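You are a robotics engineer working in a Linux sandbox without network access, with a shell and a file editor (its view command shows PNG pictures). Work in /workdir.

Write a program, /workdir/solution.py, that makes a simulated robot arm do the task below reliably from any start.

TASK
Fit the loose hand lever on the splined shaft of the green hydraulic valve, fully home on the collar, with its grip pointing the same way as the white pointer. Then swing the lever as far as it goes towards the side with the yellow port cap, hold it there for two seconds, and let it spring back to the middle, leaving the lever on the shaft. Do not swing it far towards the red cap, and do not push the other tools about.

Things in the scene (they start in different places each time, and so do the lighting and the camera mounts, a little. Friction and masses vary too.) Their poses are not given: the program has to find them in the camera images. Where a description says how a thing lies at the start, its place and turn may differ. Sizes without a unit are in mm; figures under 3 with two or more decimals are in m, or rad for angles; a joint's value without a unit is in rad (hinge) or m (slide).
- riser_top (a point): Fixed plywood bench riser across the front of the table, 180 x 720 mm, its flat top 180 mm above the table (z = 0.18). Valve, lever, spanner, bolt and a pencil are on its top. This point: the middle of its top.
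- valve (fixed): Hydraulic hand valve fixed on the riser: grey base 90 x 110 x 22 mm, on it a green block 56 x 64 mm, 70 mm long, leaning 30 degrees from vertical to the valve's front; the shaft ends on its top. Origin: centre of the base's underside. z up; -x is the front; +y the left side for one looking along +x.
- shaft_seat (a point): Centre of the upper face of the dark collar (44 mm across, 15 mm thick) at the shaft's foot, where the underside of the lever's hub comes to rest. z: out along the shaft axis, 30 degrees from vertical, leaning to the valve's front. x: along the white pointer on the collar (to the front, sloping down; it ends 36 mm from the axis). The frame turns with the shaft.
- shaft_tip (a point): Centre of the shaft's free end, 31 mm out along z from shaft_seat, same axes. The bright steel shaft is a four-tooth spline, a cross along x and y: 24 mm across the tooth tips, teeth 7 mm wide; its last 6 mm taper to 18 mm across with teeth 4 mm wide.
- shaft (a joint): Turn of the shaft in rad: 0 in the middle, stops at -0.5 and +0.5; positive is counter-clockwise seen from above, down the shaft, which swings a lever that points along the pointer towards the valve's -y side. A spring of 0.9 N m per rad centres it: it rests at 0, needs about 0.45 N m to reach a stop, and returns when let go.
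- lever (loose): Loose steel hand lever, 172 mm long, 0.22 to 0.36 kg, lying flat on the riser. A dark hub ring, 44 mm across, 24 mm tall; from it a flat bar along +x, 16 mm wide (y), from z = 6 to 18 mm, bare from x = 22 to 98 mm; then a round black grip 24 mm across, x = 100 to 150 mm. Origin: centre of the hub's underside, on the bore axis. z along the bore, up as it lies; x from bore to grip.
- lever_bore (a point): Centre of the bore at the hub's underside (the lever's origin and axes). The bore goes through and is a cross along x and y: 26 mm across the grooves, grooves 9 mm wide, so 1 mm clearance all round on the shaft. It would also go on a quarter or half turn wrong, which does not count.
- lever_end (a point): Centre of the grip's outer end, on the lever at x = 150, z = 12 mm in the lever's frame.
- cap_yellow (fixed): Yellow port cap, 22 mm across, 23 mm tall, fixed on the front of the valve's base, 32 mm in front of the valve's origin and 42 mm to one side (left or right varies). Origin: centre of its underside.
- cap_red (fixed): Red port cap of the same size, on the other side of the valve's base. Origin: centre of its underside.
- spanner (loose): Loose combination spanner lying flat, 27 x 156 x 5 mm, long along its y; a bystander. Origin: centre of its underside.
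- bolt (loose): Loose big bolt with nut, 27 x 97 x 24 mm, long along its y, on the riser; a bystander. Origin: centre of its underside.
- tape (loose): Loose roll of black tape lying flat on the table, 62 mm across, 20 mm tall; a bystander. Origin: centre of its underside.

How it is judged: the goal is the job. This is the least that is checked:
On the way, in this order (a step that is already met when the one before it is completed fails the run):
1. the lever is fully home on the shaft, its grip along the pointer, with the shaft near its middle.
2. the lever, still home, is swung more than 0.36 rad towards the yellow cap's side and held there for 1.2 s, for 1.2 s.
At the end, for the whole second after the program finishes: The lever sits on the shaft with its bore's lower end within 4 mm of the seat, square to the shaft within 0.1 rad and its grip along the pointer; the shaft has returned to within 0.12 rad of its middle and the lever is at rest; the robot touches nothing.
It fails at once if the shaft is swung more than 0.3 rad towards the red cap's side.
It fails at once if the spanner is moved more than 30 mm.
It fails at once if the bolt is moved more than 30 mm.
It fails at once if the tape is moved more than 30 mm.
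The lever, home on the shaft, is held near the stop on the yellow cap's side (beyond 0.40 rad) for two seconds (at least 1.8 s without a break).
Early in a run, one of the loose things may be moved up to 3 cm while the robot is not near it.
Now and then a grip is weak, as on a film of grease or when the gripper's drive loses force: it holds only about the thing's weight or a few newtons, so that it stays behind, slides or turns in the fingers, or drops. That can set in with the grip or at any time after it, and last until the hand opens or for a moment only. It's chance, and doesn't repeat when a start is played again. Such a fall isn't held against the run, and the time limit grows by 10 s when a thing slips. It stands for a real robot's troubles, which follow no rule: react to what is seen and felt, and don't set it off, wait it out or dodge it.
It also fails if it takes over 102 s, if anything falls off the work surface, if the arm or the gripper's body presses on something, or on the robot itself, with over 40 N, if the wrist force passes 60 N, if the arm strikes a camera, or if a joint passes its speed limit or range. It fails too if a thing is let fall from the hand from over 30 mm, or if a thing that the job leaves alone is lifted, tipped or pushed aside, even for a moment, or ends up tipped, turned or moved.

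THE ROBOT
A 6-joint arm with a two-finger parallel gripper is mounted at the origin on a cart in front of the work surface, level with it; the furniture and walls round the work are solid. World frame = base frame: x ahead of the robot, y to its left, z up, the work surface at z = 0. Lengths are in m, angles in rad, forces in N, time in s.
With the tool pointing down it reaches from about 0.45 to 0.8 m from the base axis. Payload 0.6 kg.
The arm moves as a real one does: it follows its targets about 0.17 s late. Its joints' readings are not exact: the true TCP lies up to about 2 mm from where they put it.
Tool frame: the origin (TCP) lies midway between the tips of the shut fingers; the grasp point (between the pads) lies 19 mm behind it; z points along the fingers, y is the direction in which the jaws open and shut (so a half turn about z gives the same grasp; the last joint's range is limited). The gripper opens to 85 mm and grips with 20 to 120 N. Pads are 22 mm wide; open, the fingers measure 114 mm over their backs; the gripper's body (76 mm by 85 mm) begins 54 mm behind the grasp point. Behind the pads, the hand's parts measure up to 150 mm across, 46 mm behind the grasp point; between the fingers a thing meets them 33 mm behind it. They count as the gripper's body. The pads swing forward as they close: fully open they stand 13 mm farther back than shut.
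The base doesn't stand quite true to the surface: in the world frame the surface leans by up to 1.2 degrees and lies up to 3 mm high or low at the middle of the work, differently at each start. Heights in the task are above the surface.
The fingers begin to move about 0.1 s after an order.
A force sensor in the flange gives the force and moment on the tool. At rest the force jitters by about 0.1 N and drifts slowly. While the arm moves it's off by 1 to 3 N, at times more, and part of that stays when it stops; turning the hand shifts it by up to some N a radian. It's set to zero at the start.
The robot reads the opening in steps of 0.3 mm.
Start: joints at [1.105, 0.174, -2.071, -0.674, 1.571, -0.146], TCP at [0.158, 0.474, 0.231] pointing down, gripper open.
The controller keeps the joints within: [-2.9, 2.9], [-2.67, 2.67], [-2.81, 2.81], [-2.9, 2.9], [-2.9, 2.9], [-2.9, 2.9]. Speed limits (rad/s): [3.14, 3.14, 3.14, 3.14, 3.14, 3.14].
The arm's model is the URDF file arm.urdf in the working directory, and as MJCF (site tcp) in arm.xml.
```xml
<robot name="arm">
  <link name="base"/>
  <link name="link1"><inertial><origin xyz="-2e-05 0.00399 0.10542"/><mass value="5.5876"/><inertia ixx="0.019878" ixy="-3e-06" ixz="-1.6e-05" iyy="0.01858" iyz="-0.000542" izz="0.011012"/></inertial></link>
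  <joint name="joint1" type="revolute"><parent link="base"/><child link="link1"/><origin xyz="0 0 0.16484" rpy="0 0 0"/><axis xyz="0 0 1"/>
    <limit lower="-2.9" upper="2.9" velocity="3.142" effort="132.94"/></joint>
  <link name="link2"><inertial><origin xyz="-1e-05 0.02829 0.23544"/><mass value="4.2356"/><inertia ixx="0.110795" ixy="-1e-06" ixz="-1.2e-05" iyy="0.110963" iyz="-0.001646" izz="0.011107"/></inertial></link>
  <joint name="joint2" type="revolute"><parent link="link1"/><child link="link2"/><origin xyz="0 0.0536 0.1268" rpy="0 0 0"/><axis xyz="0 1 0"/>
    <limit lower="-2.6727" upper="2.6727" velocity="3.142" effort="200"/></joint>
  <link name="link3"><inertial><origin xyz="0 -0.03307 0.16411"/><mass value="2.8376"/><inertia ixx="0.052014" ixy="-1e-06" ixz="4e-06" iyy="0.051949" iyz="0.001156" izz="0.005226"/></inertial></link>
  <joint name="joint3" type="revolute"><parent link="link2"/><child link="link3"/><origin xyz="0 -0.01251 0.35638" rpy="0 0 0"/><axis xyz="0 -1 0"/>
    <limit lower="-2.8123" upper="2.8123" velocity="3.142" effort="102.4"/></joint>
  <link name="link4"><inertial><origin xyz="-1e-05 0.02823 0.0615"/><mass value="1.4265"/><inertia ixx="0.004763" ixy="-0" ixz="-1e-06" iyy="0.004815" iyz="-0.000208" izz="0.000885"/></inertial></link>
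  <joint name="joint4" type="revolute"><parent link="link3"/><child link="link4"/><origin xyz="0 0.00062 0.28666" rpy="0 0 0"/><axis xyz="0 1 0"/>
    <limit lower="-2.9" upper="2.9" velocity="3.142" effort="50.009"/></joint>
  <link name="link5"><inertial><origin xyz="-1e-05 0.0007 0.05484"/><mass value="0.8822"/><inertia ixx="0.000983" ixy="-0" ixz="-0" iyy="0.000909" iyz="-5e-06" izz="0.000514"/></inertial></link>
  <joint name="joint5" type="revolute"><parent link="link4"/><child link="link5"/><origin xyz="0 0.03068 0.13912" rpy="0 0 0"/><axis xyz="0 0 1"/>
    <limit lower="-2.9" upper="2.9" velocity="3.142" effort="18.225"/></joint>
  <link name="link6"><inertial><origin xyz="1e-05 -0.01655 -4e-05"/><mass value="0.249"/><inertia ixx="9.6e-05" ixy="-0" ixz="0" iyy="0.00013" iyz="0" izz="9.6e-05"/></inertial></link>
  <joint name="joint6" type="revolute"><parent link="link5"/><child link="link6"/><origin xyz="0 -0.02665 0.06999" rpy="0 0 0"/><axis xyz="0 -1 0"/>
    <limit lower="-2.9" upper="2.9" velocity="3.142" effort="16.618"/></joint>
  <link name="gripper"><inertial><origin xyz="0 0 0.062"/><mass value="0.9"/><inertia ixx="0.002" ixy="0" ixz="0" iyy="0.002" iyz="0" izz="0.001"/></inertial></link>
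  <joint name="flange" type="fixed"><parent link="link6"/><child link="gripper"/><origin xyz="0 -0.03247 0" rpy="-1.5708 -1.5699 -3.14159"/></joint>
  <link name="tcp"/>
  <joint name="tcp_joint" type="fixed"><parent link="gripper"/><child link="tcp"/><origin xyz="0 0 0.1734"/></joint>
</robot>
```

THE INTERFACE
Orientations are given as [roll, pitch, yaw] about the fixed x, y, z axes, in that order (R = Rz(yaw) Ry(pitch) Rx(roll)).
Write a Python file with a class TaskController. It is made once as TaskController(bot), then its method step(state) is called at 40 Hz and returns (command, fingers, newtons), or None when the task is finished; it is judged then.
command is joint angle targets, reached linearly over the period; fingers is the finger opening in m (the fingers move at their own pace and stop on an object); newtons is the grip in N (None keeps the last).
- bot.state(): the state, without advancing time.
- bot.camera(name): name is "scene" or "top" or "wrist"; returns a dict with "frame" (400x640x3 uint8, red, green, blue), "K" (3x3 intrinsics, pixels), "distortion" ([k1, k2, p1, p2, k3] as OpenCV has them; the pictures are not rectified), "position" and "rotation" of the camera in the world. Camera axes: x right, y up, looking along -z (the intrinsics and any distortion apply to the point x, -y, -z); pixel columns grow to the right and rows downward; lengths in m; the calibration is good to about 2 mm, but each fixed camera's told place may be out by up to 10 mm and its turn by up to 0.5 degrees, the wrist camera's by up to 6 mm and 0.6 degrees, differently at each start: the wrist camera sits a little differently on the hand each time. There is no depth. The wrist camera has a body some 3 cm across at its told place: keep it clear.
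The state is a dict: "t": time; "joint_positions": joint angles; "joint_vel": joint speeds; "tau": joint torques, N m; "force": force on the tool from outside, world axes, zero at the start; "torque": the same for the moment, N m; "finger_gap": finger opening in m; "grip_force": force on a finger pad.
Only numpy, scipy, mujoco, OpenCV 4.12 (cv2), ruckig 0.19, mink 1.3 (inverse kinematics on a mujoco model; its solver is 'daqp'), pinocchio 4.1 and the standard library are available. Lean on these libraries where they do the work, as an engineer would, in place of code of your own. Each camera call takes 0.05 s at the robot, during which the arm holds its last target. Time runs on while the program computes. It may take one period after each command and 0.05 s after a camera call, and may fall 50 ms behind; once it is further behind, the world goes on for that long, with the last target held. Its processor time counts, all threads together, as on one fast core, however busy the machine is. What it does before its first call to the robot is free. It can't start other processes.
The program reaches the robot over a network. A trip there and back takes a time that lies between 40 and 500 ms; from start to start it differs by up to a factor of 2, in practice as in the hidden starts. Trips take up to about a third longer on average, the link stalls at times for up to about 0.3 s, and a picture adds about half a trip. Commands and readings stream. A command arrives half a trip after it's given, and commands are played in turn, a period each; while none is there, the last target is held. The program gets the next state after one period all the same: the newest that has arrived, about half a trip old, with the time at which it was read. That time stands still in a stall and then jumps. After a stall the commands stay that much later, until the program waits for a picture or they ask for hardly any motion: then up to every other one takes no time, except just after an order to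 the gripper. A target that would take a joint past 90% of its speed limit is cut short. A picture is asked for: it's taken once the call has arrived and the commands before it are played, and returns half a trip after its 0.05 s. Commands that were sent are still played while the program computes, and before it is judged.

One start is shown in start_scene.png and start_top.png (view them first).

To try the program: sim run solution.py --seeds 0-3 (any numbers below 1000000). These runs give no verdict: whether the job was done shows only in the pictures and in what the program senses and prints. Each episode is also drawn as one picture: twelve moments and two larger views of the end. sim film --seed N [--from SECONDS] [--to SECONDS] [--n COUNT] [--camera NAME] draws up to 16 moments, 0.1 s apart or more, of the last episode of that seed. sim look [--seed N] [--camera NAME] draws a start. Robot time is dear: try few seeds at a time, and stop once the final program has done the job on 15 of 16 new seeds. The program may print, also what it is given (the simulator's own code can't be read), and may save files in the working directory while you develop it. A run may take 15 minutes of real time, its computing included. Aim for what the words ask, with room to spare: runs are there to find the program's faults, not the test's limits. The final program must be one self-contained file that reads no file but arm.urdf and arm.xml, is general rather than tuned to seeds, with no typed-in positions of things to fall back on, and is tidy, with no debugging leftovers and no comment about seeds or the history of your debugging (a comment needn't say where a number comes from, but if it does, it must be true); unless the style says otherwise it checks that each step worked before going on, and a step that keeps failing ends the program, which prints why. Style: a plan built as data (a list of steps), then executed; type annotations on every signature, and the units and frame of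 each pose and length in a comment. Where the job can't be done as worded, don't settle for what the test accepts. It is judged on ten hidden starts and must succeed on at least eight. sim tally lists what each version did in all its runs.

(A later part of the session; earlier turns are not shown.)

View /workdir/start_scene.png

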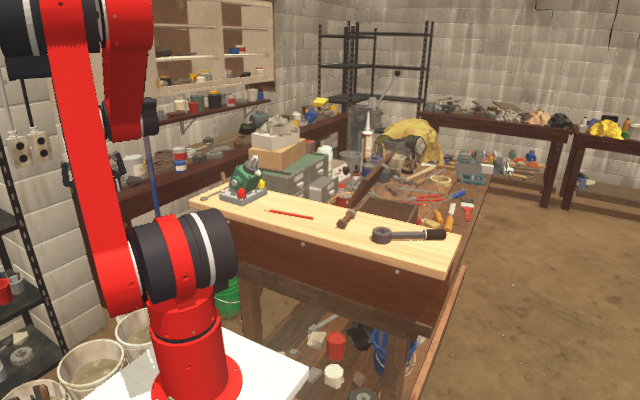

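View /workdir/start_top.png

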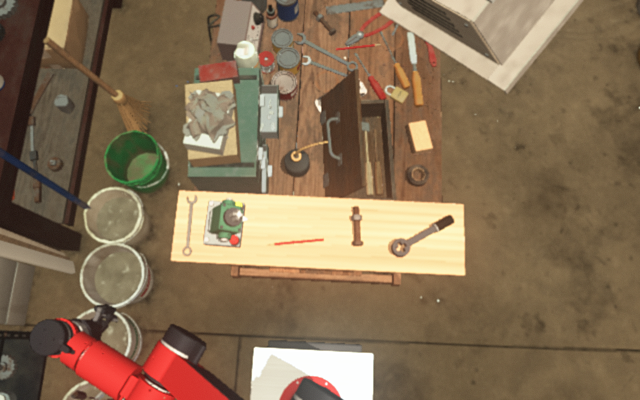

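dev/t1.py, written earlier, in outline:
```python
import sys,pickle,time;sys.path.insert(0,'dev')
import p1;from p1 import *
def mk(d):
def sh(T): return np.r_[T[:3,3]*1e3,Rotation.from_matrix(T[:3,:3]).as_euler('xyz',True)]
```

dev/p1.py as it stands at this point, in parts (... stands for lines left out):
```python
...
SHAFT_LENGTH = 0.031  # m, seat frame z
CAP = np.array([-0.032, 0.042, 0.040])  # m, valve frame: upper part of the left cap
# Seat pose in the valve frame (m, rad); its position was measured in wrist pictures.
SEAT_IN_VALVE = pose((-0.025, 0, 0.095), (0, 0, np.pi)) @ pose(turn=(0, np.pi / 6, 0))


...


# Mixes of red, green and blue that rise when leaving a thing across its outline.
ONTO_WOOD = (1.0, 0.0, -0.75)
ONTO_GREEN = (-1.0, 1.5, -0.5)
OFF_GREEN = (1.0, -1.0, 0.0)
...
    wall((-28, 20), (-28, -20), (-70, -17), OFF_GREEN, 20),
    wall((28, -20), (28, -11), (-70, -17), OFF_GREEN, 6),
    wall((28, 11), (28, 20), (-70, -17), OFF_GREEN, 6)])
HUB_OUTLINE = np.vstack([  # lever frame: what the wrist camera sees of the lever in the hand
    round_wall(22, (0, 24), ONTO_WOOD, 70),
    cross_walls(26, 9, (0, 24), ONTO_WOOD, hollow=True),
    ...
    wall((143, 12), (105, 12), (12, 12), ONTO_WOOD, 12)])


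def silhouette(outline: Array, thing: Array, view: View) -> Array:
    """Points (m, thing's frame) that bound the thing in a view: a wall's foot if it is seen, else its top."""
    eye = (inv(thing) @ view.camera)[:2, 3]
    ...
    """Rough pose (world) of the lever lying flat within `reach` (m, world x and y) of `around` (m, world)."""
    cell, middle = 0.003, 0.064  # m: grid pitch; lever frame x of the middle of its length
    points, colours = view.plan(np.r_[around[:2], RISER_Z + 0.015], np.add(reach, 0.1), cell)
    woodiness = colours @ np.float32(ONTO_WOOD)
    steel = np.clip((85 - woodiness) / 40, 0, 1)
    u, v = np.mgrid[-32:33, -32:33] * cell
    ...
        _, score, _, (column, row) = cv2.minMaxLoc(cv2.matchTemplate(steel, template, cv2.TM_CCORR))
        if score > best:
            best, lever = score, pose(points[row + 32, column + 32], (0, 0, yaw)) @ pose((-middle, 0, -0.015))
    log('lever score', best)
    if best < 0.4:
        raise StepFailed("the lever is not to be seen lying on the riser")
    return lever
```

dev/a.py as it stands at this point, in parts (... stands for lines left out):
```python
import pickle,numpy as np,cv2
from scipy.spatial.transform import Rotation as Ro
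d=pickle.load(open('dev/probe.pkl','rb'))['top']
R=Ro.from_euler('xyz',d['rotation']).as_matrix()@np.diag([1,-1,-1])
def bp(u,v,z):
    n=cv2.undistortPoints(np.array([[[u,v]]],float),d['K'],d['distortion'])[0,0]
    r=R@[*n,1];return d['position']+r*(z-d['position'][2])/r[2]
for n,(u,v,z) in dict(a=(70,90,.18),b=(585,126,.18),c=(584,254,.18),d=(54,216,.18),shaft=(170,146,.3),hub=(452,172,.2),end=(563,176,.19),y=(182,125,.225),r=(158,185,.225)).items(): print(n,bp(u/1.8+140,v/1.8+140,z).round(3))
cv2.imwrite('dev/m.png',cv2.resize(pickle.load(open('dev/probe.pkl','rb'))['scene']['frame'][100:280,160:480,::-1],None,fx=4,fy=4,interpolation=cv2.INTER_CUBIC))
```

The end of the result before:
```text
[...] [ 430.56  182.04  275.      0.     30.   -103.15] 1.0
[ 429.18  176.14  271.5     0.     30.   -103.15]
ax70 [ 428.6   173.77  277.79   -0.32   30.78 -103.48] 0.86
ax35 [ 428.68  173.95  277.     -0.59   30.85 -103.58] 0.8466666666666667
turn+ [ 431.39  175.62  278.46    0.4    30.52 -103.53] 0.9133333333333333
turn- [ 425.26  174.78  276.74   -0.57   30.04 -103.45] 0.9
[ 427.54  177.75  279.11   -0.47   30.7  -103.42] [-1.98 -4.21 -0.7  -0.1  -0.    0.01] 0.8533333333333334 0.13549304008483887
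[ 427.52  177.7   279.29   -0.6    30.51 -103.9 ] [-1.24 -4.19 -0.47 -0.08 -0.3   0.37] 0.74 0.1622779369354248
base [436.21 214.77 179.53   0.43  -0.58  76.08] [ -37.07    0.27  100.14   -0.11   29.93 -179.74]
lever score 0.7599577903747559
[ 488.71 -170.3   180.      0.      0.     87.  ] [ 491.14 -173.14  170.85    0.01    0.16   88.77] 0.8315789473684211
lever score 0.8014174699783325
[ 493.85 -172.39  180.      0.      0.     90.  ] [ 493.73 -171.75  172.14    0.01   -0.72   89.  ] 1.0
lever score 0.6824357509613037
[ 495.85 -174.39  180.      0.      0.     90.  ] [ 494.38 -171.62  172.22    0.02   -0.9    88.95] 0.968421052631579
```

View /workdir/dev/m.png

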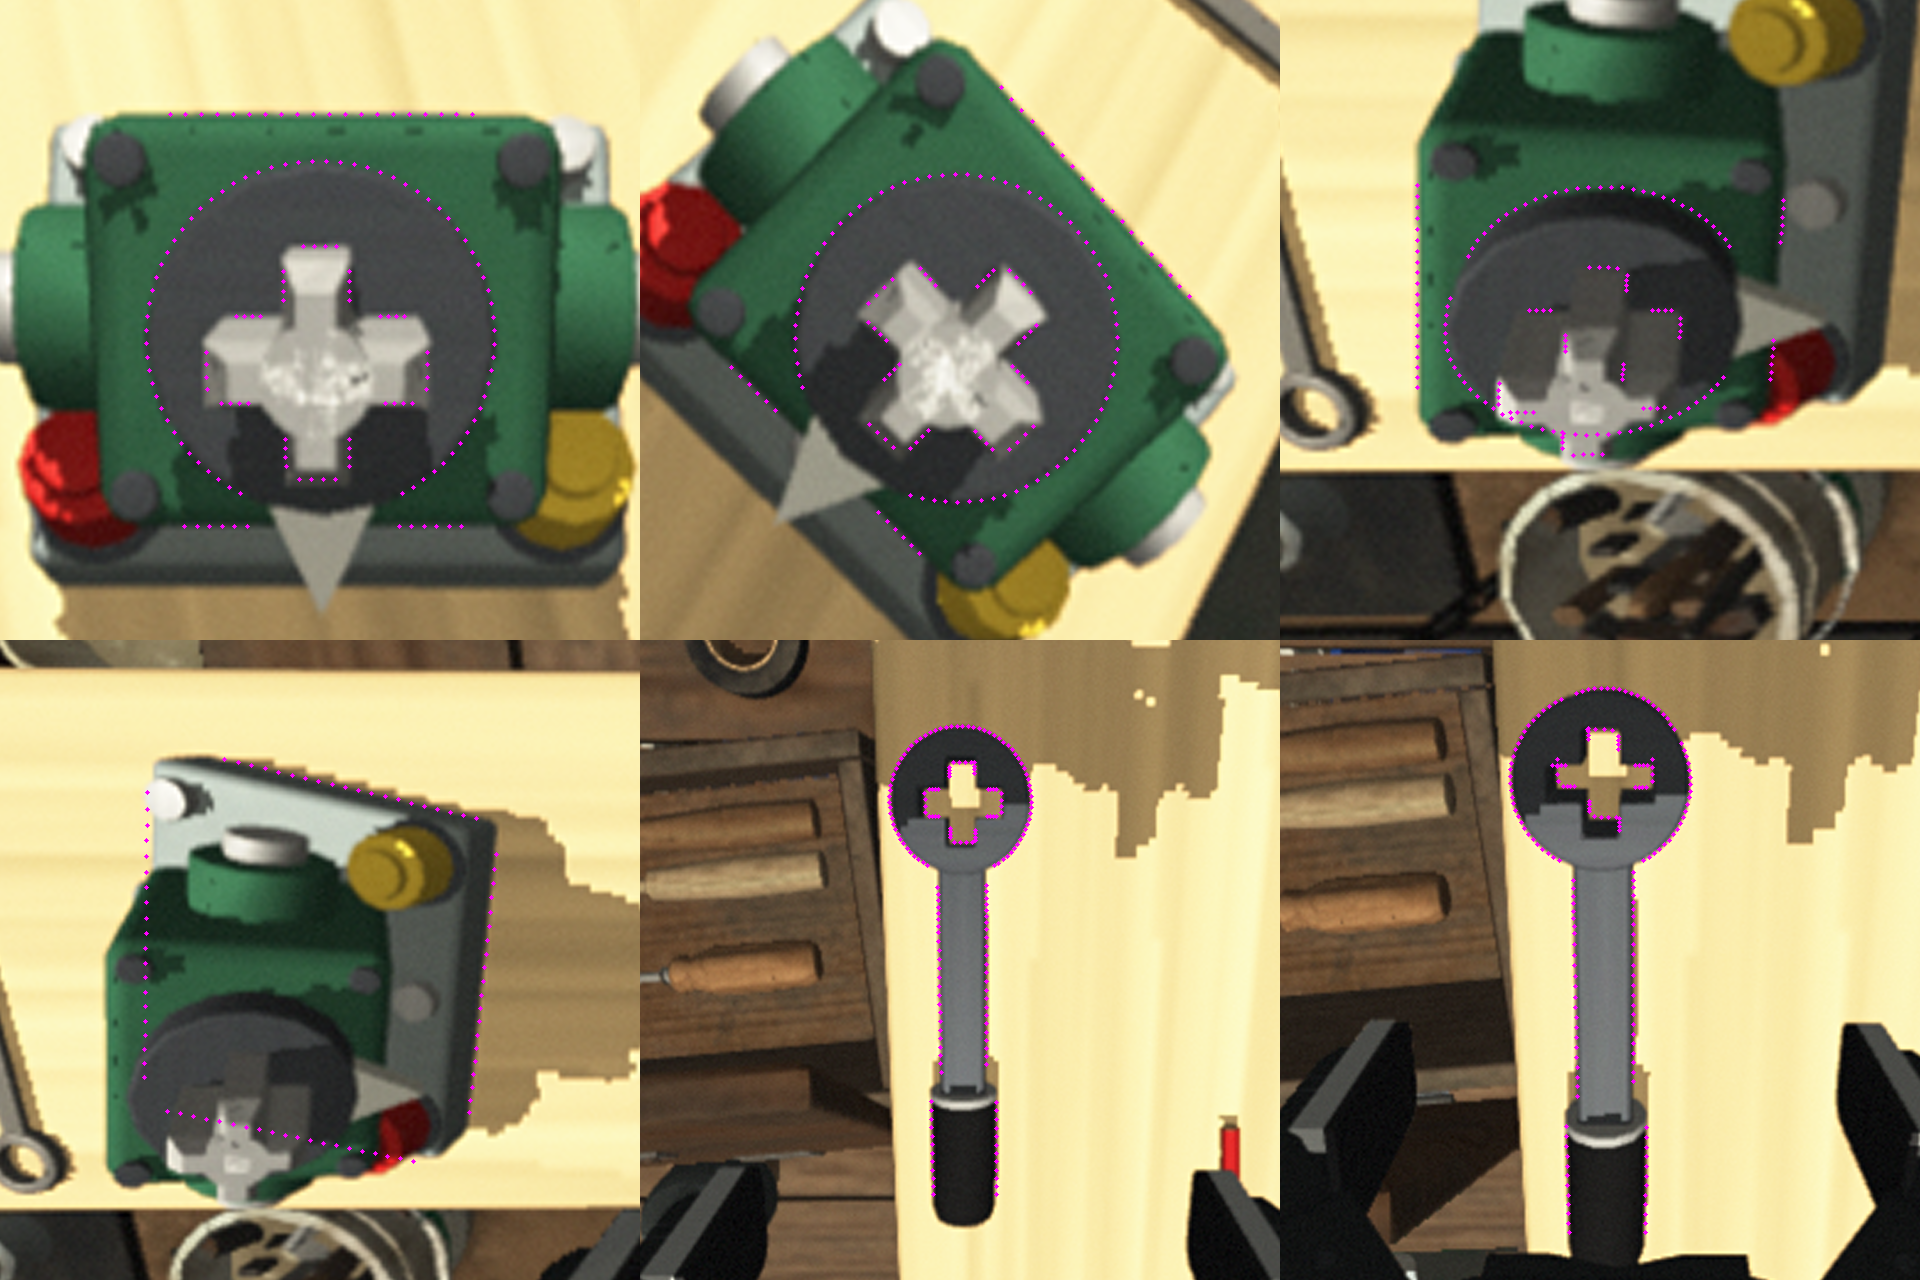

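```bash
cd /workdir; python3 - <<'E'
s=open('dev/p1.py').read()
s=s.replace("pose((-0.025, 0, 0.095)","pose((-0.037, 0, 0.100)")
s=s.replace("ONTO_WOOD = (1.0, 0.0, -0.75)","OFF_STEEL = (0.0, 1.3, -1.1)")
s=s.replace("colours @ np.float32(ONTO_WOOD)","colours[..., 0] - 0.75 * colours[..., 2]  # much the same in light and shade").replace("ONTO_WOOD","OFF_STEEL")
a=s.index("HUB_OUTLINE = np");b=s.index("def silhouette")
s=s[:a]+'''HUB = np.vstack([  # lever frame: the hub and the bar up to the fingers
    round_wall(22, (0, 24), OFF_STEEL, 70),
    wall((27, -8), (42, -8), (8, 16), OFF_STEEL, 8),
    wall((42, 8), (27, 8), (8, 16), OFF_STEEL, 8)])
BORE = cross_walls(26, 9, (0, 24), OFF_STEEL, hollow=True)  # lever frame
HANDLE = np.vstack([  # lever frame: the rest of the bar, and the grip
    wall((45, -8), (92, -8), (8, 16), OFF_STEEL, 16),
    wall((92, 8), (45, 8), (8, 16), OFF_STEEL, 16),
    wall((105, -12), (140, -12), (12, 12), OFF_STEEL, 12),
    wall((140, 12), (105, 12), (12, 12), OFF_STEEL, 12)])


'''+s[b:]
s=s.replace("    log('lever score', best)\n","    log('lever score', best)  #DBG\n")
open('dev/p1.py','w').write(s)
E
cat > dev/p2.py <<'E'


# ---------------------------------------------------------------- robot

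PERIOD = 0.025  # s
FLANGE = (0, 0, -0.1734)  # m, tool frame: where the force sensor is
WRIST_RANGE = (-2.9, 2.7)  # rad: tool heading, from the direction away from the base, that joint 6 allows
WIDE_OPEN = 0.085  # m between the fingers
FIRM_GRIP, LIGHT_GRIP = 100.0, 20.0  # N


@dataclass(frozen=True)
class Pace:
    """Speed limits of a move."""
    linear: float  # m/s
    angular: float  # rad/s


FREE, CARRY, NEAR, CREEP = Pace(0.35, 1.6), Pace(0.18, 1.3), Pace(0.08, 0.5), Pace(0.02, 0.3)


def azimuth(frame: Array) -> float:
    """Angle (rad) of a pose's position (world) round the base."""
    return float(np.arctan2(frame[1, 3], frame[0, 3]))


def within_wrist_range(tool: Array) -> Array:
    """The tool pose (world) turned about the vertical as little as joint 6 needs."""
    relative = wrap(heading(tool) - azimuth(tool))
    return pose(tool[:3, 3], (0, 0, np.clip(relative, *WRIST_RANGE) - relative)) @ pose(turn=turn_of(tool))


class Robot:
    """Motions and senses of the arm; the motions are generators of commands."""

    def __init__(self, bot: Any) -> None:
        model = mujoco.MjModel.from_xml_path("arm.xml")
        self.configuration = mink.Configuration(model)
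        self.task = mink.FrameTask("tcp", "site", position_cost=1.0, orientation_cost=0.3)
        self.limits = [mink.ConfigurationLimit(model, min_distance_from_limits=0.03)]
        self.bot = bot
        self.state = bot.state()
        self.joints = np.array(self.state["joint_positions"])  # rad, last commanded
        self.target = self.tool()  # tool pose, world, last commanded
        self.opening, self.grip = WIDE_OPEN, LIGHT_GRIP  # m, N
        self.mount = np.eye(4)  # pose of the true wrist camera in the told camera's frame

    def tool(self) -> Array:
        """Tool pose (world) by the newest joint readings."""
        self.configuration.update(np.array(self.state["joint_positions"]))
        return self.configuration.get_transform_frame_to_world("tcp", "site").as_matrix()

    def force(self) -> Array:
        """Force on the tool (N, world axes)."""
        return np.array(self.state["force"])

    def moment_about(self, frame: Array) -> float:
        """Moment on the tool (N m) about the z axis of a pose (world)."""
        arm = transform(self.tool(), FLANGE) - frame[:3, 3]
        return float((self.state["torque"] + np.cross(arm, self.force())) @ frame[:3, 2])

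    def command(self) -> Command:
        """The command that holds the present targets."""
        return self.joints, self.opening, self.grip

    def aim(self, tool: Array) -> Command:
        """The command for a tool pose (world) close to the last one."""
        self.configuration.update(self.joints)
        self.task.set_target(mink.SE3.from_matrix(tool))
        for _ in range(12):
            step = mink.solve_ik(self.configuration, [self.task], 1.0, "daqp", 1e-8, limits=self.limits)
            self.configuration.integrate_inplace(step, 1.0)
            if norm(self.task.compute_error(self.configuration)) < 2e-5:
                self.joints, self.target = self.configuration.q, tool
                return self.command()
        raise StepFailed("the pose is out of the arm's reach")

    def wait(self, seconds: float) -> Action:
        """Hold still."""
        for _ in range(round(seconds / PERIOD)):
            yield self.command()

    def settle(self) -> Action:
        """Hold still until the readings have caught up with the commands."""
        for command in self.wait(1.2):
            if np.max(abs(self.state["joint_positions"] - self.joints)) < 5e-4:
                return
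            yield command

    def move(self, goal: Array, pace: Pace) -> Action:
        """Move the tool to a pose (world), curving round the base and never winding joint 6 up."""
        start = self.target
        sweep = wrap(azimuth(goal) - azimuth(start))
        spin = wrap(heading(goal) - azimuth(goal)) - wrap(heading(start) - azimuth(start))
        shift = transform(pose(turn=(0, 0, -sweep)), goal[:3, 3]) - start[:3, 3]
        attitude = pose(turn=turn_of(start))
        lean = turn_of(inv(pose(turn=(0, 0, sweep + spin)) @ attitude) @ goal)
        cruise = max(norm(goal[:3, 3] - start[:3, 3]) / pace.linear, np.hypot(spin, norm(lean)) / pace.angular, 0.01)
        request, profile = ruckig.InputParameter(1), ruckig.Trajectory(1)
        request.current_position, request.target_position = [0.0], [1.0]
        request.max_velocity, request.max_acceleration, request.max_jerk = [1 / cruise], [4 / cruise], [30 / cruise]
        ruckig.Ruckig(1).calculate(request, profile)
        for time in np.arange(PERIOD, profile.duration + PERIOD, PERIOD):
            done = profile.at_time(min(time, profile.duration))[0][0]
            yield self.aim(pose(turn=(0, 0, done * sweep)) @ pose(start[:3, 3] + done * shift, (0, 0, done * spin))
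                           @ attitude @ pose(turn=done * lean))

    def move_until_touch(self, goal: Array, pace: Pace, rest: Array, limit: float) -> Action:
        """Move to a pose (world), but stop where the force differs from `rest` by `limit` (N); True if so."""
        for motion in (self.move(goal, pace), self.settle()):
            for command in motion:
                yield command
                if norm(self.force() - rest) > limit:
                    log('touch', self.force() - rest, self.tool())  #DBG
                    yield from self.move(self.tool(), FREE)
                    return True
        return False

    def set_fingers(self, opening: float, grip: float) -> Action:
        """Order an opening (m) and a grip (N), and wait until the fingers have stopped."""
        self.opening, self.grip = opening, grip
        yield from self.wait(0.6)
        gap, since = self.state["finger_gap"], self.state["t"]
        for command in self.wait(2.0):
            if abs(self.state["finger_gap"] - gap) > 0.0005:
                gap, since = self.state["finger_gap"], self.state["t"]
            if self.state["t"] - since > 0.3:
                return
            yield command

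    def look(self, name: str = "wrist") -> Action:
        """Come to rest and return a View."""
        yield from self.settle()
        shot = self.bot.camera(name)
        turn = Rotation.from_euler("xyz", shot["rotation"]) * Rotation.from_euler("x", np.pi)
        view = View(shot["frame"].astype(np.float32), np.array(shot["K"]), np.array(shot["distortion"]),
                    pose(shot["position"], turn.as_rotvec()))
        SHOTS.append((NOW[0], name, shot, self.mount, self.target))  #DBG
        yield self.command()
        return view.remounted(self.mount) if name == "wrist" else view


# ---------------------------------------------------------------- job

# Tool pose in the lever frame (m, rad): pads on the bar near the balance point, camera over the hub.
GRASP = pose((0.060, 0, 0.003), (0, np.pi, 0))
# Lever pose in the seat frame (m) from which the camera sees the collar past the hub.
STAND_OFF = pose((0.048, 0, 0.048))
# Further seat-frame poses (m, rad) of an imagined lever in the hand, for calibrating the camera.
CALIBRATION_POSES = (pose((0.01, 0, 0.05), (0, 0, 0.7)), pose((0.015, 0, 0.035)),
                     pose((0, 0, 0.07), (0, -0.3, 0)) @ pose(turn=(0, 0, -0.9)))
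HALF_OPEN = 0.042  # m between the fingers, to straddle the bar
BAR_WIDTH = 0.016  # m
OVERVIEW_HEIGHT, CARRY_HEIGHT = 0.23, 0.065  # m, of the tool above the riser
ENTRY_HEIGHT = SHAFT_LENGTH + 0.006  # m, seat frame z: the bore is just clear of the shaft
ENGAGED_HEIGHT = 0.016  # m, seat frame z: below this the lever stays on the shaft when let go
HOME_HEIGHT = 0.003  # m, seat frame z: below this the lever counts as home
CONTACT_FORCE = 7.0  # N, well above the sensor's error in motion
STOP_ANGLE = 0.5  # rad, of the shaft
STOP_MOMENT, SPRING_MOMENT = 0.8, 0.45  # N m: pressing on the stop; the spring alone at the stop
HOLD_TIME = 2.3  # s


class Job:
    """What is known of the scene, and the actions that the plan is made of."""

    def __init__(self, robot: Robot) -> None:
        self.robot = robot
        self.riser: Array  # m, world: middle of its top
        self.seat: Array  # pose, world
        self.yellow_sign: float  # sign of the shaft's turn towards the yellow cap
        self.lever: Array  # pose, world, where it was last seen lying
        self.pick: Array  # tool pose, world, at which it was taken from the riser
        self.held = inv(GRASP)  # lever pose, tool frame

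    # ---- checks

    def holding(self) -> bool:
        """Whether the fingers are shut on something as wide as the bar."""
        return abs(self.robot.state["finger_gap"] - BAR_WIDTH) < 0.003

    def while_holding(self, motion: Iterator[Command]) -> Action:
        """Play a motion, failing as soon as the bar is not square between the fingers."""
        for command in motion:
            yield command
            if not self.holding():
                raise StepFailed("the lever has slipped in the fingers")

    def held_on_seat(self, tool: Array) -> Array:
        """Pose (seat frame) of the lever in the hand for a tool pose (world)."""
        return inv(self.seat) @ tool @ self.held

    def tool_for(self, lever: Array) -> Array:
        """Tool pose (world) that puts the lever in the hand at a pose (seat frame)."""
        return self.seat @ lever @ inv(self.held)

    def measure_hold(self, view: View, outline: Array) -> None:
        """Measure how the lever lies in the hand; the pads leave it free only to slide and pitch."""
        tool = self.robot.tool()
        fit = fit_outline(outline, tool @ self.held, (0.003, 0.002, 0.003, 0.004, 0.03, 0.01), [view], (12, 6, 3, 2.5))
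        slip = GRASP @ inv(tool) @ fit.thing
        log('hold', slip, fit.match)  #DBG
        if fit.match < 0.55 or tilt(slip) > 0.2 or norm(slip[:3, 3]) > 0.012:
            raise StepFailed("the lever does not lie in the hand as it was gripped")
        self.held = inv(tool) @ fit.thing

    def see_lever_on_shaft(self) -> Action:
        """Back the open hand off along the shaft; return the lever's pose (seat frame), or None if not there."""
        yield from self.robot.move(self.robot.target @ pose((0, 0, -0.04)), NEAR)
        views = []
        for shift in ((0.0, 0, 0.075), (0.06, 0, 0.075)):  # m, seat frame
            yield from self.robot.move(self.seat @ pose(shift) @ GRASP, FREE)
            views.append((yield from self.robot.look()))
        fits = [fit_outline(np.vstack([HUB, HANDLE]), self.seat @ pose((0, 0, height), (0, 0.05, 0)),
                            (0.001, 0.001, 0.005, 0.02, 0.05, 0.06), views) for height in (0.001, 0.014)]
        fit = max(fits, key=lambda candidate: candidate.match)
        log('on shaft', inv(self.seat) @ fit.thing, fit.match)  #DBG
        return inv(self.seat) @ fit.thing if fit.match > 0.5 else None

    # ---- steps

    def survey(self) -> Action:
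        """Find the riser and the valve from the top camera."""
        view = yield from self.robot.look("top")
        self.riser = find_riser(view)
        self.seat, self.yellow_sign = find_valve(view, self.riser, (0.10, 0.36))
        log(self.riser, self.seat, self.yellow_sign)  #DBG

    def rise(self) -> Action:
        """Move straight up, clear of everything on the bench."""
        height = RISER_Z + OVERVIEW_HEIGHT - 0.04 - self.robot.target[2, 3]
        yield from self.robot.move(pose((0, 0, max(height, 0))) @ self.robot.target, FREE)

    def measure_valve(self) -> Action:
        """Fit the seat's pose and the wrist camera's mount to pictures from several sides."""
        robot = self.robot
        yield from self.rise()
        yield from robot.move(self.seat @ pose((0, 0, 0.13)) @ GRASP, FREE)
        views = [(yield from robot.look())]
        seat, self.yellow_sign = find_valve(views[0], (self.seat @ inv(SEAT_IN_VALVE))[:3, 3], (0.09, 0.11))
        spread = (0.008, 0.008, 0.008, 0.01, 0.01, 0.1)
        rough = fit_outline(VALVE_OUTLINE, centre_on_collar(views[0], seat), spread, views)
        log(seat, self.yellow_sign, rough.thing, rough.match)  #DBG
        if rough.match < 0.5:
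            self.seat = seat
            raise StepFailed("the collar and shaft were not recognised")
        for viewpoint in CALIBRATION_POSES:
            yield from robot.move(rough.thing @ viewpoint @ GRASP, FREE)
            views.append((yield from robot.look()))
        seat[:3, 3] = rough.thing[:3, 3]
        fit = fit_outline(VALVE_OUTLINE, seat, spread, views, (14, 10, 6, 4, 2.5), calibrate=True)
        log('valve', fit.thing, fit.mount, fit.match)  #DBG
        if fit.match < 0.55:
            raise StepFailed("the pictures of the valve do not agree")
        self.seat, robot.mount = fit.thing, robot.mount @ fit.mount

    def locate_lever(self) -> Action:
        """Search the whole riser for the lever, then measure it from two heights right above it."""
        robot = self.robot
        outline, spread = np.vstack([HUB, BORE, HANDLE]), (0.005, 0.005, 0.01, 0.03, 0.06, 0.05)
        robot.opening = WIDE_OPEN
        yield from robot.move(pose(self.riser + (-0.02, 0, OVERVIEW_HEIGHT), (np.pi, 0, 0)), FREE)
        lever = find_lever((yield from robot.look()), self.riser, (0.09, 0.36))
        yield from robot.move(within_wrist_range(lever @ pose((0.04, 0, 0.14)) @ GRASP), FREE)
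        far = yield from robot.look()
        lever = find_lever(far, (lever @ GRASP)[:3, 3], (0.05, 0.05))
        fit = fit_outline(outline, lever, spread, [far])
        log('lever', fit.thing, fit.match)  #DBG
        robot.opening = HALF_OPEN
        yield from robot.move(within_wrist_range(fit.thing @ pose((0, 0, 0.05)) @ GRASP), CARRY)
        fit = fit_outline(outline, fit.thing, spread, [far, (yield from robot.look())])
        log('lever', fit.thing, fit.match)  #DBG
        if fit.match < 0.55:
            raise StepFailed("the lever's outline does not match the pictures")
        self.lever = fit.thing

    def grip_lever(self) -> Action:
        """Lower the fingers round the bar and shut them."""
        robot = self.robot
        grasp, rest = within_wrist_range(self.lever @ GRASP), robot.force()
        yield from robot.move(grasp @ pose((0, 0, -0.02)), NEAR)
        if (yield from robot.move_until_touch(grasp, CREEP, rest, CONTACT_FORCE)):
            if norm((robot.target - grasp)[:3, 3]) > 0.004:
                raise StepFailed("the fingers met something on their way round the bar")
            yield from robot.move(robot.target @ pose((0, 0, -0.004)), NEAR)
        yield from robot.set_fingers(0.0, FIRM_GRIP)
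        self.held = inv(GRASP)
        log('grip', robot.state['finger_gap'], robot.state['grip_force'], robot.force() - rest)  #DBG
        if not self.holding():
            raise StepFailed("the fingers did not shut on the bar")

    def pick_lever(self) -> Action:
        """Grip the lever, lift it, and see that it came along."""
        self.pick = within_wrist_range(self.lever @ GRASP)
        yield from self.grip_lever()
        yield from self.while_holding(self.robot.move(pose((0, 0, CARRY_HEIGHT - 0.02)) @ self.pick, NEAR))
        self.measure_hold((yield from self.robot.look()), np.vstack([HUB, BORE]))

    def route(self) -> list[Array]:
        """Tool poses (world) from the pick to the valve, low over the riser's middle line in case of a drop."""
        over_pick = self.pick.copy()
        before_valve = self.seat @ inv(SEAT_IN_VALVE) @ pose((-0.14, 0, 0), (0, 0, np.pi)) @ GRASP
        over_pick[[0, 2], 3] = self.riser[0], RISER_Z + CARRY_HEIGHT
        before_valve[[0, 2], 3] = self.riser[0], RISER_Z + CARRY_HEIGHT + 0.01
        return [within_wrist_range(over_pick), before_valve]

    def carry_lever(self) -> Action:
        """Take the lever to the front of the valve."""
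        for waypoint in self.route():
            yield from self.while_holding(self.robot.move(waypoint, CARRY))

    def align_lever(self) -> Action:
        """Measure bore and shaft in one picture, so that errors of arm and camera cancel, and line them up."""
        robot = self.robot
        yield from self.while_holding(robot.move(self.tool_for(STAND_OFF), CARRY))
        view = yield from robot.look()
        self.measure_hold(view, np.vstack([HUB, BORE]))
        fit = fit_outline(VALVE_OUTLINE, self.seat, (0.002, 0.002, 1e-4, 1e-4, 1e-4, 1e-4), [view], (5, 2.5))
        log('align', inv(self.seat) @ fit.thing, fit.match)  #DBG
        if fit.match < 0.45:
            raise StepFailed("the shaft was not recognised past the hub")
        self.seat = fit.thing
        yield from self.while_holding(robot.move(self.tool_for(pose((0, 0, ENTRY_HEIGHT))), NEAR))
        yield from robot.settle()

    def push_home(self) -> Action:
        """Slide the lever down the shaft, giving way to side forces, until it bears on the collar."""
        robot = self.robot
        place, rest = self.held_on_seat(robot.target)[:3, 3], robot.force()  # m, seat frame; N, world
        force = np.zeros(3)  # N, seat frame
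        while force[2] < CONTACT_FORCE and norm(force) < 4 * CONTACT_FORCE and place[2] > -0.007 and self.holding():
            place[:2] += PERIOD * 1e-4 * (force[:2] - np.clip(force[:2], -2, 2))
            place[2] -= PERIOD * (0.012 if place[2] > 0.003 else 0.004)
            yield robot.aim(self.tool_for(pose(place)))
            force = (robot.force() - rest) @ self.seat[:3, :3]
        log('pushed', place * 1e3, force, self.held_on_seat(robot.tool()))  #DBG
        place[2] = self.held_on_seat(robot.tool())[2, 3]
        yield from self.while_holding(robot.move(self.tool_for(pose(place)), FREE))
        self.measure_hold((yield from robot.look()), HUB)
        lever = self.held_on_seat(robot.tool())
        log('home', lever, (robot.force() - rest) @ self.seat[:3, :3])  #DBG
        if lever[2, 3] > HOME_HEIGHT or norm(lever[:2, 3]) > 0.004:
            raise StepFailed(f"the lever stuck {1000 * lever[2, 3]:.0f} mm above the collar")

    def swing_and_hold(self) -> Action:
        """Turn the lever about the shaft until the stop is felt, and keep it pressed there."""
        robot = self.robot
        start, rest = inv(self.seat) @ robot.target, robot.moment_about(self.seat)
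        angle, since = 0.0, robot.state["t"]  # rad towards yellow; s, last time seen off the stop
        for _ in robot.wait(12.0):
            moment = self.yellow_sign * (rest - robot.moment_about(self.seat))
            reached = self.yellow_sign * heading(self.held_on_seat(robot.tool()))
            if not self.holding():
                raise StepFailed("the lever has slipped in the fingers")
            if reached < STOP_ANGLE - 0.03 or moment < SPRING_MOMENT + 0.1:
                since = robot.state["t"]
            if robot.state["t"] - since > HOLD_TIME:
                log('held', angle, reached, moment)  #DBG
                return
            free_run = angle < STOP_ANGLE and moment < STOP_MOMENT
            speed = 0.35 if free_run else np.clip(0.12 * (STOP_MOMENT - moment), -0.05, 0.05)  # rad/s
            angle = np.clip(angle + PERIOD * speed, 0, STOP_ANGLE + 0.2)
            yield robot.aim(self.seat @ pose(turn=(0, 0, self.yellow_sign * angle)) @ start)
        raise StepFailed("the lever could not be held against the stop")

    def let_spring_back(self) -> Action:
        """Open the hand gradually: the spring takes the lever back along a finger, without overshooting."""
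        for self.robot.opening in np.linspace(BAR_WIDTH, WIDE_OPEN, round(1.5 / PERIOD)):
            yield self.robot.command()
        yield from self.robot.set_fingers(WIDE_OPEN, FIRM_GRIP)
        if self.robot.state["finger_gap"] < WIDE_OPEN - 0.005:
            raise StepFailed("the hand did not open")

    def inspect(self) -> Action:
        """Withdraw, and see that the lever is home and back in the middle."""
        lever = yield from self.see_lever_on_shaft()
        if lever is None or lever[2, 3] > HOME_HEIGHT + 0.001 or abs(heading(lever)) > 0.2:
            raise StepFailed("the lever is not resting home in the middle")

    # ---- recoveries: each returns the name of the step to go on from

    def start_over(self) -> Action:
        """Open the hand and get clear, to search for the lever afresh."""
        yield from self.robot.set_fingers(HALF_OPEN, LIGHT_GRIP)
        yield from self.rise()
        return "locate lever"

    def put_back(self) -> Action:
        """Lay the lever down where it was taken from, if it is still in the hand, and start over."""
        robot = self.robot
        over_pick, before_valve = self.route()
        distance = norm((robot.target - self.pick)[:2, 3])
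        waypoints = [w for w in (before_valve, over_pick) if norm((w - self.pick)[:2, 3]) < distance]
        for waypoint in [*waypoints, pose((0, 0, CARRY_HEIGHT - 0.02)) @ self.pick]:
            if robot.state["finger_gap"] > BAR_WIDTH / 2:
                yield from robot.move(waypoint, CARRY)
        if robot.state["finger_gap"] > BAR_WIDTH / 2:
            robot.grip = LIGHT_GRIP  # lets a lever that hangs askew turn flat as it lands
            yield from robot.settle()
            yield from robot.move_until_touch(self.pick, CREEP, robot.force(), 2 * CONTACT_FORCE)
        return (yield from self.start_over())

    def regrip_on_shaft(self) -> Action:
        """Ease the lever back to the middle, let go, and take a fresh grip where it is seen."""
        robot = self.robot
        if robot.opening < BAR_WIDTH:
            unturn = pose(turn=(0, 0, -heading(self.held_on_seat(robot.target))))
            yield from self.turn_about_shaft(heading(unturn))
        yield from robot.set_fingers(HALF_OPEN, FIRM_GRIP)
        lever = yield from self.see_lever_on_shaft()
        if lever is None:
            return (yield from self.start_over())
        self.lever = self.seat @ lever
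        yield from robot.move(self.lever @ pose((0, 0, 0.045)) @ GRASP, CARRY)
        yield from self.grip_lever()
        yield from robot.move(self.tool_for(pose((0, 0, lever[2, 3] + 0.001))), CREEP)
        yield from robot.settle()
        return "push home"

    def turn_about_shaft(self, angle: float) -> Action:
        """Turn the hand about the shaft's axis by an angle (rad)."""
        start = inv(self.seat) @ self.robot.target
        for part in np.linspace(0, angle, 2 + int(abs(angle) / (NEAR.angular * PERIOD))):
            yield self.robot.aim(self.seat @ pose(turn=(0, 0, part)) @ start)

    def free_stuck_lever(self) -> Action:
        """Regrip a lever that is well on the shaft; draw any other off again."""
        robot = self.robot
        height = self.held_on_seat(robot.target)[2, 3]
        if height < ENGAGED_HEIGHT or not self.holding():
            return (yield from self.regrip_on_shaft())
        yield from robot.move(pose((STAND_OFF[2, 3] - height) * self.seat[:3, 2]) @ robot.target, NEAR)
        return "align lever"


# ---------------------------------------------------------------- plan

MAX_FAILURES = 4  # of any one step


@dataclass(frozen=True)
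class Step:
    """An action that checks its own result; without a recovery it is simply tried again."""
    name: str
    action: Callable[[], Action]
    recovery: Callable[[], Action] | None = None


def make_plan(job: Job) -> list[Step]:
    """The steps of the job, in order."""
    return [
        Step("survey", job.survey),
        Step("measure valve", job.measure_valve),
        Step("locate lever", job.locate_lever, job.start_over),
        Step("pick lever", job.pick_lever, job.put_back),
        Step("carry lever", job.carry_lever, job.put_back),
        Step("align lever", job.align_lever, job.put_back),
        Step("push home", job.push_home, job.free_stuck_lever),
        Step("swing and hold", job.swing_and_hold, job.regrip_on_shaft),
        Step("let spring back", job.let_spring_back),
        Step("inspect", job.inspect, job.regrip_on_shaft),
    ]


def execute(plan: Sequence[Step]) -> Action:
    """Run the plan, recovering from failed steps until one has failed too often."""
    names = [step.name for step in plan]
    failures: Counter[str] = Counter()
    index, recovering = 0, False
    while index < len(plan):
        step = plan[index]
        log('==', step.name, 'RECOVER' * recovering)  #DBG
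        try:
            if recovering and step.recovery:
                index = names.index((yield from step.recovery()))
            else:
                yield from step.action()
                index += 1
            recovering = False
        except StepFailed as failure:
            failures[step.name] += 1
            recovering = True
            print(f"Step '{step.name}' failed: {failure}.")
            if failures[step.name] == MAX_FAILURES:
                print(f"Giving up: '{step.name}' has failed {MAX_FAILURES} times.")
                return
    print("Done: the lever is fitted, was held at the yellow stop and is back in the middle.")


class TaskController:
    """Plays the plan, one command per call."""

    def __init__(self, bot: Any) -> None:
        self.robot = Robot(bot)
        self.commands = execute(make_plan(Job(self.robot)))

    def step(self, state: dict[str, Any]) -> Command | None:
        """The next command, or None when the plan has ended."""
        self.robot.state = state
        return next(self.commands, None)
E
cat > dev/p3.py <<'E'

import pickle, zlib
NOW=[0.];SHOTS=[];TRACE=[];LOG=[];STEP=['']
np.set_printoptions(precision=2,suppress=True,linewidth=170)
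def sh(T): return np.r_[T[:3,3]*1e3,Rotation.from_matrix(T[:3,:3]).as_euler('xyz',True)]
def log(*a):
    LOG.append((NOW[0],a))
    if a[0] is not None and isinstance(a[0],str) and a[0]=='==': STEP[0]=a[1]
    print('%.1f'%NOW[0],*[sh(x) if getattr(x,'shape',0)==(4,4) else round(float(x),4) if isinstance(x,float) else x for x in a])
class TaskController:
    def __init__(s,bot):
        s.robot=Robot(bot);s.job=Job(s.robot);s.commands=execute(make_plan(s.job))
    def hook(s,c): return c
    def step(s,st):
        s.robot.state=st;NOW[0]=st['t'];c=None
        try:
            c=next(s.commands,None)
            TRACE.append((STEP[0],st,s.robot.target,s.robot.tool(),getattr(s.job,'seat',None),s.job.held))
        finally:
            if c is None:
                n='dev/run_%08x.pkl'%zlib.crc32(np.array(SHOTS[0][2]['position']).tobytes());print(n)
                k=max(TRACE,key=lambda r:norm(r[1]['force']));print('peak',k[0],k[1]['t'],k[1]['force'])
                pickle.dump((SHOTS,TRACE,LOG),open(n,'wb'))
        return c and s.hook(c)
E
cat > dev/build.sh <<'E'
cd /workdir; cat dev/p1.py dev/p2.py | grep -v '#DBG' > solution.py; cat dev/p1.py dev/p2.py dev/p3.py > dev/dbg.py
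E
sh dev/build.sh
for s in $(seq 12 35); do sim look --seed $s --camera top >/dev/null; done
cat > dev/t2.py <<'E'
# top-camera detectors on the 'look' pictures; camera pose recovered from the riser's corners
import sys,pickle;sys.path.insert(0,'dev')
from t1 import *
d=pickle.load(open('dev/probe.pkl','rb'))['top'];ims=[]
for i in [*range(1,13),*range(14,38)]:
    d['frame']=cv2.imread(f'pics/look_{i}.png')[...,::-1].copy();v=mk(d)
    hsv=cv2.cvtColor(d['frame'],cv2.COLOR_RGB2HSV)
    w=largest_patch(cv2.morphologyEx(cv2.inRange(hsv,(12,30,int(.8*np.percentile(hsv[...,2],97))),(50,160,255)),cv2.MORPH_OPEN,np.ones((3,3))),'')
    q=cv2.approxPolyN(cv2.convexHull(cv2.findNonZero(w.astype(np.uint8))),4).reshape(4,2).astype(float);c=q-q.mean(0)
    O=np.c_[.44-.09*np.sign(c[:,1]),-.36*np.sign(c[:,0]),[.18]*4]
    _,r,t=cv2.solvePnP(O,q,d['K'],d['distortion'],flags=cv2.SOLVEPNP_SQPNP);v=replace(v,camera=inv(pose(t[:,0],r[:,0])))
    try:
        r=find_riser(v);S,sg=find_valve(v,r,(.1,.36));p1.log=lambda *a:print(round(a[1],2),end=' ');L=find_lever(v,r,(.09,.36));print(i,r,sh(S)[[0,1,5]],sg,sh(L)[[0,1,5]])
        ims.append(cv2.resize(draw(v,VALVE_OUTLINE,S,35),(210,210),interpolation=cv2.INTER_AREA))
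    except StepFailed as e: print(i,e);ims.append(cv2.resize(d['frame'][150:300,150:300,::-1],(210,210)))
cv2.imwrite('dev/m.png',np.vstack([np.hstack(ims[i:i+9]) for i in range(0,36,9)]))
E
python3 dev/t2.py
```

View /workdir/dev/m.png

```text
0.77 1 [ 0.44 -0.    0.18] [ 437.81  196.36 -105.29] 1.0 [ 444.84 -177.41  -87.  ]
0.79 2 [0.44 0.   0.18] [453.41 144.47 -81.71] 1.0 [431.07 -97.87 -66.  ]
0.78 3 [ 0.44 -0.    0.18] [ 434.71  177.61 -102.83] 1.0 [ 484.44 -182.22   90.  ]
0.75 4 [ 0.44 -0.    0.18] [466.12 172.96 -91.  ] 1.0 [ 422.28 -160.47  -69.  ]
0.8 5 [0.44 0.   0.18] [ 440.06  158.53 -104.39] 1.0 [ 439.75 -271.51   93.  ]
0.81 6 [0.44 0.   0.18] [421.25 199.79 -98.89] -1.0 [ 436.73 -110.64  -96.  ]
0.77 7 [ 0.44 -0.    0.18] [445.76 124.92 -96.15] -1.0 [ 405.75 -294.83   48.  ]
0.82 8 [ 0.44 -0.    0.18] [ 434.56  198.81 -100.61] 1.0 [ 410.19 -259.26   63.  ]
0.78 9 [ 0.44 -0.    0.18] [459.46 191.63 -85.66] -1.0 [ 495.6  -150.03 -120.  ]
0.82 10 [0.44 0.   0.18] [426.41 209.72 -85.12] -1.0 [ 436.7  -241.34   93.  ]
0.66 11 [0.44 0.   0.18] [ 447.87  174.08 -101.98] 1.0 [ 421.81 -153.48  -69.  ]
0.8 12 [0.44 0.   0.18] [ 422.57  177.05 -105.85] -1.0 [ 398.01 -189.07  -93.  ]
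0.83 14 [0.44 0.   0.18] [ 441.43  183.43 -101.27] 1.0 [ 440.82 -109.36  -78.  ]
0.69 15 [ 0.44 -0.    0.18] [441.13 203.3  -98.82] 1.0 [ 456.47 -112.03  -84.  ]
0.78 16 [0.44 0.   0.18] [476.6  149.43 -85.8 ] -1.0 [ 460.09 -117.53 -120.  ]
0.77 17 [0.44 0.   0.18] [ 447.27  111.65 -105.23] -1.0 [ 407.41 -275.22   75.  ]
0.84 18 [0.44 0.   0.18] [427.34 183.   -97.06] 1.0 [ 469.79 -220.59   96.  ]
0.57 19 [0.44 0.   0.18] [457.33 214.03 -97.67] -1.0 [435.38 -85.82 -75.  ]
0.77 20 [0.44 0.   0.18] [ 443.18  175.93 -103.7 ] -1.0 [ 463.98 -280.06   99.  ]
0.81 21 [0.44 0.   0.18] [ 429.24  174.4  -104.87] -1.0 [ 468.8  -198.32  -84.  ]
0.65 22 [0.44 0.   0.18] [437.15 170.72 -91.84] -1.0 [ 480.05 -280.1    81.  ]
0.84 23 [ 0.44 -0.    0.18] [ 438.32  197.87 -103.85] -1.0 [ 434.89 -170.72 -105.  ]
0.81 24 [ 0.44 -0.    0.18] [465.51 117.88 -88.72] -1.0 [ 431.77 -284.16   72.  ]
0.8 25 [0.44 0.   0.18] [ 424.14  199.   -102.09] 1.0 [ 481.36 -183.05  -96.  ]
0.8 26 [ 0.44 -0.    0.18] [456.23 187.5  -92.22] 1.0 [ 429.04 -124.21 -117.  ]
0.67 27 [0.44 0.   0.18] [458.1  105.54 -95.68] 1.0 [ 408.38 -163.97  -75.  ]
0.73 28 [0.44 0.   0.18] [451.34 164.44 -87.75] -1.0 [ 460.7  -217.39   96.  ]
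0.81 29 [0.44 0.   0.18] [453.37 199.54 -97.72] 1.0 [ 449.02 -146.13  -75.  ]
0.84 30 [0.44 0.   0.18] [ 416.94  181.63 -104.63] 1.0 [ 485.98 -156.97 -111.  ]
0.76 31 [ 0.44 -0.    0.18] [438.29 152.37 -99.24] 1.0 [ 392.81 -200.87  -60.  ]
0.83 32 [ 0.44 -0.    0.18] [461.98 111.43 -91.32] -1.0 [ 441.11 -173.57 -114.  ]
0.82 33 [ 0.44 -0.    0.18] [444.2  174.96 -93.42] 1.0 [ 390.95 -298.84   84.  ]
0.83 34 [ 0.44 -0.    0.18] [455.24 186.35 -97.7 ] -1.0 [ 415.29 -195.48  -84.  ]
0.82 35 [ 0.44 -0.    0.18] [453.06 190.74 -99.28] 1.0 [ 469.67 -147.17  -90.  ]
0.7 36 [ 0.44 -0.    0.18] [441.32 199.08 -88.84] -1.0 [ 486.13 -275.72  114.  ]
0.57 37 [0.44 0.   0.18] [438.32 173.8  -82.37] -1.0 [ 450.77 -319.13   84.  ]
```

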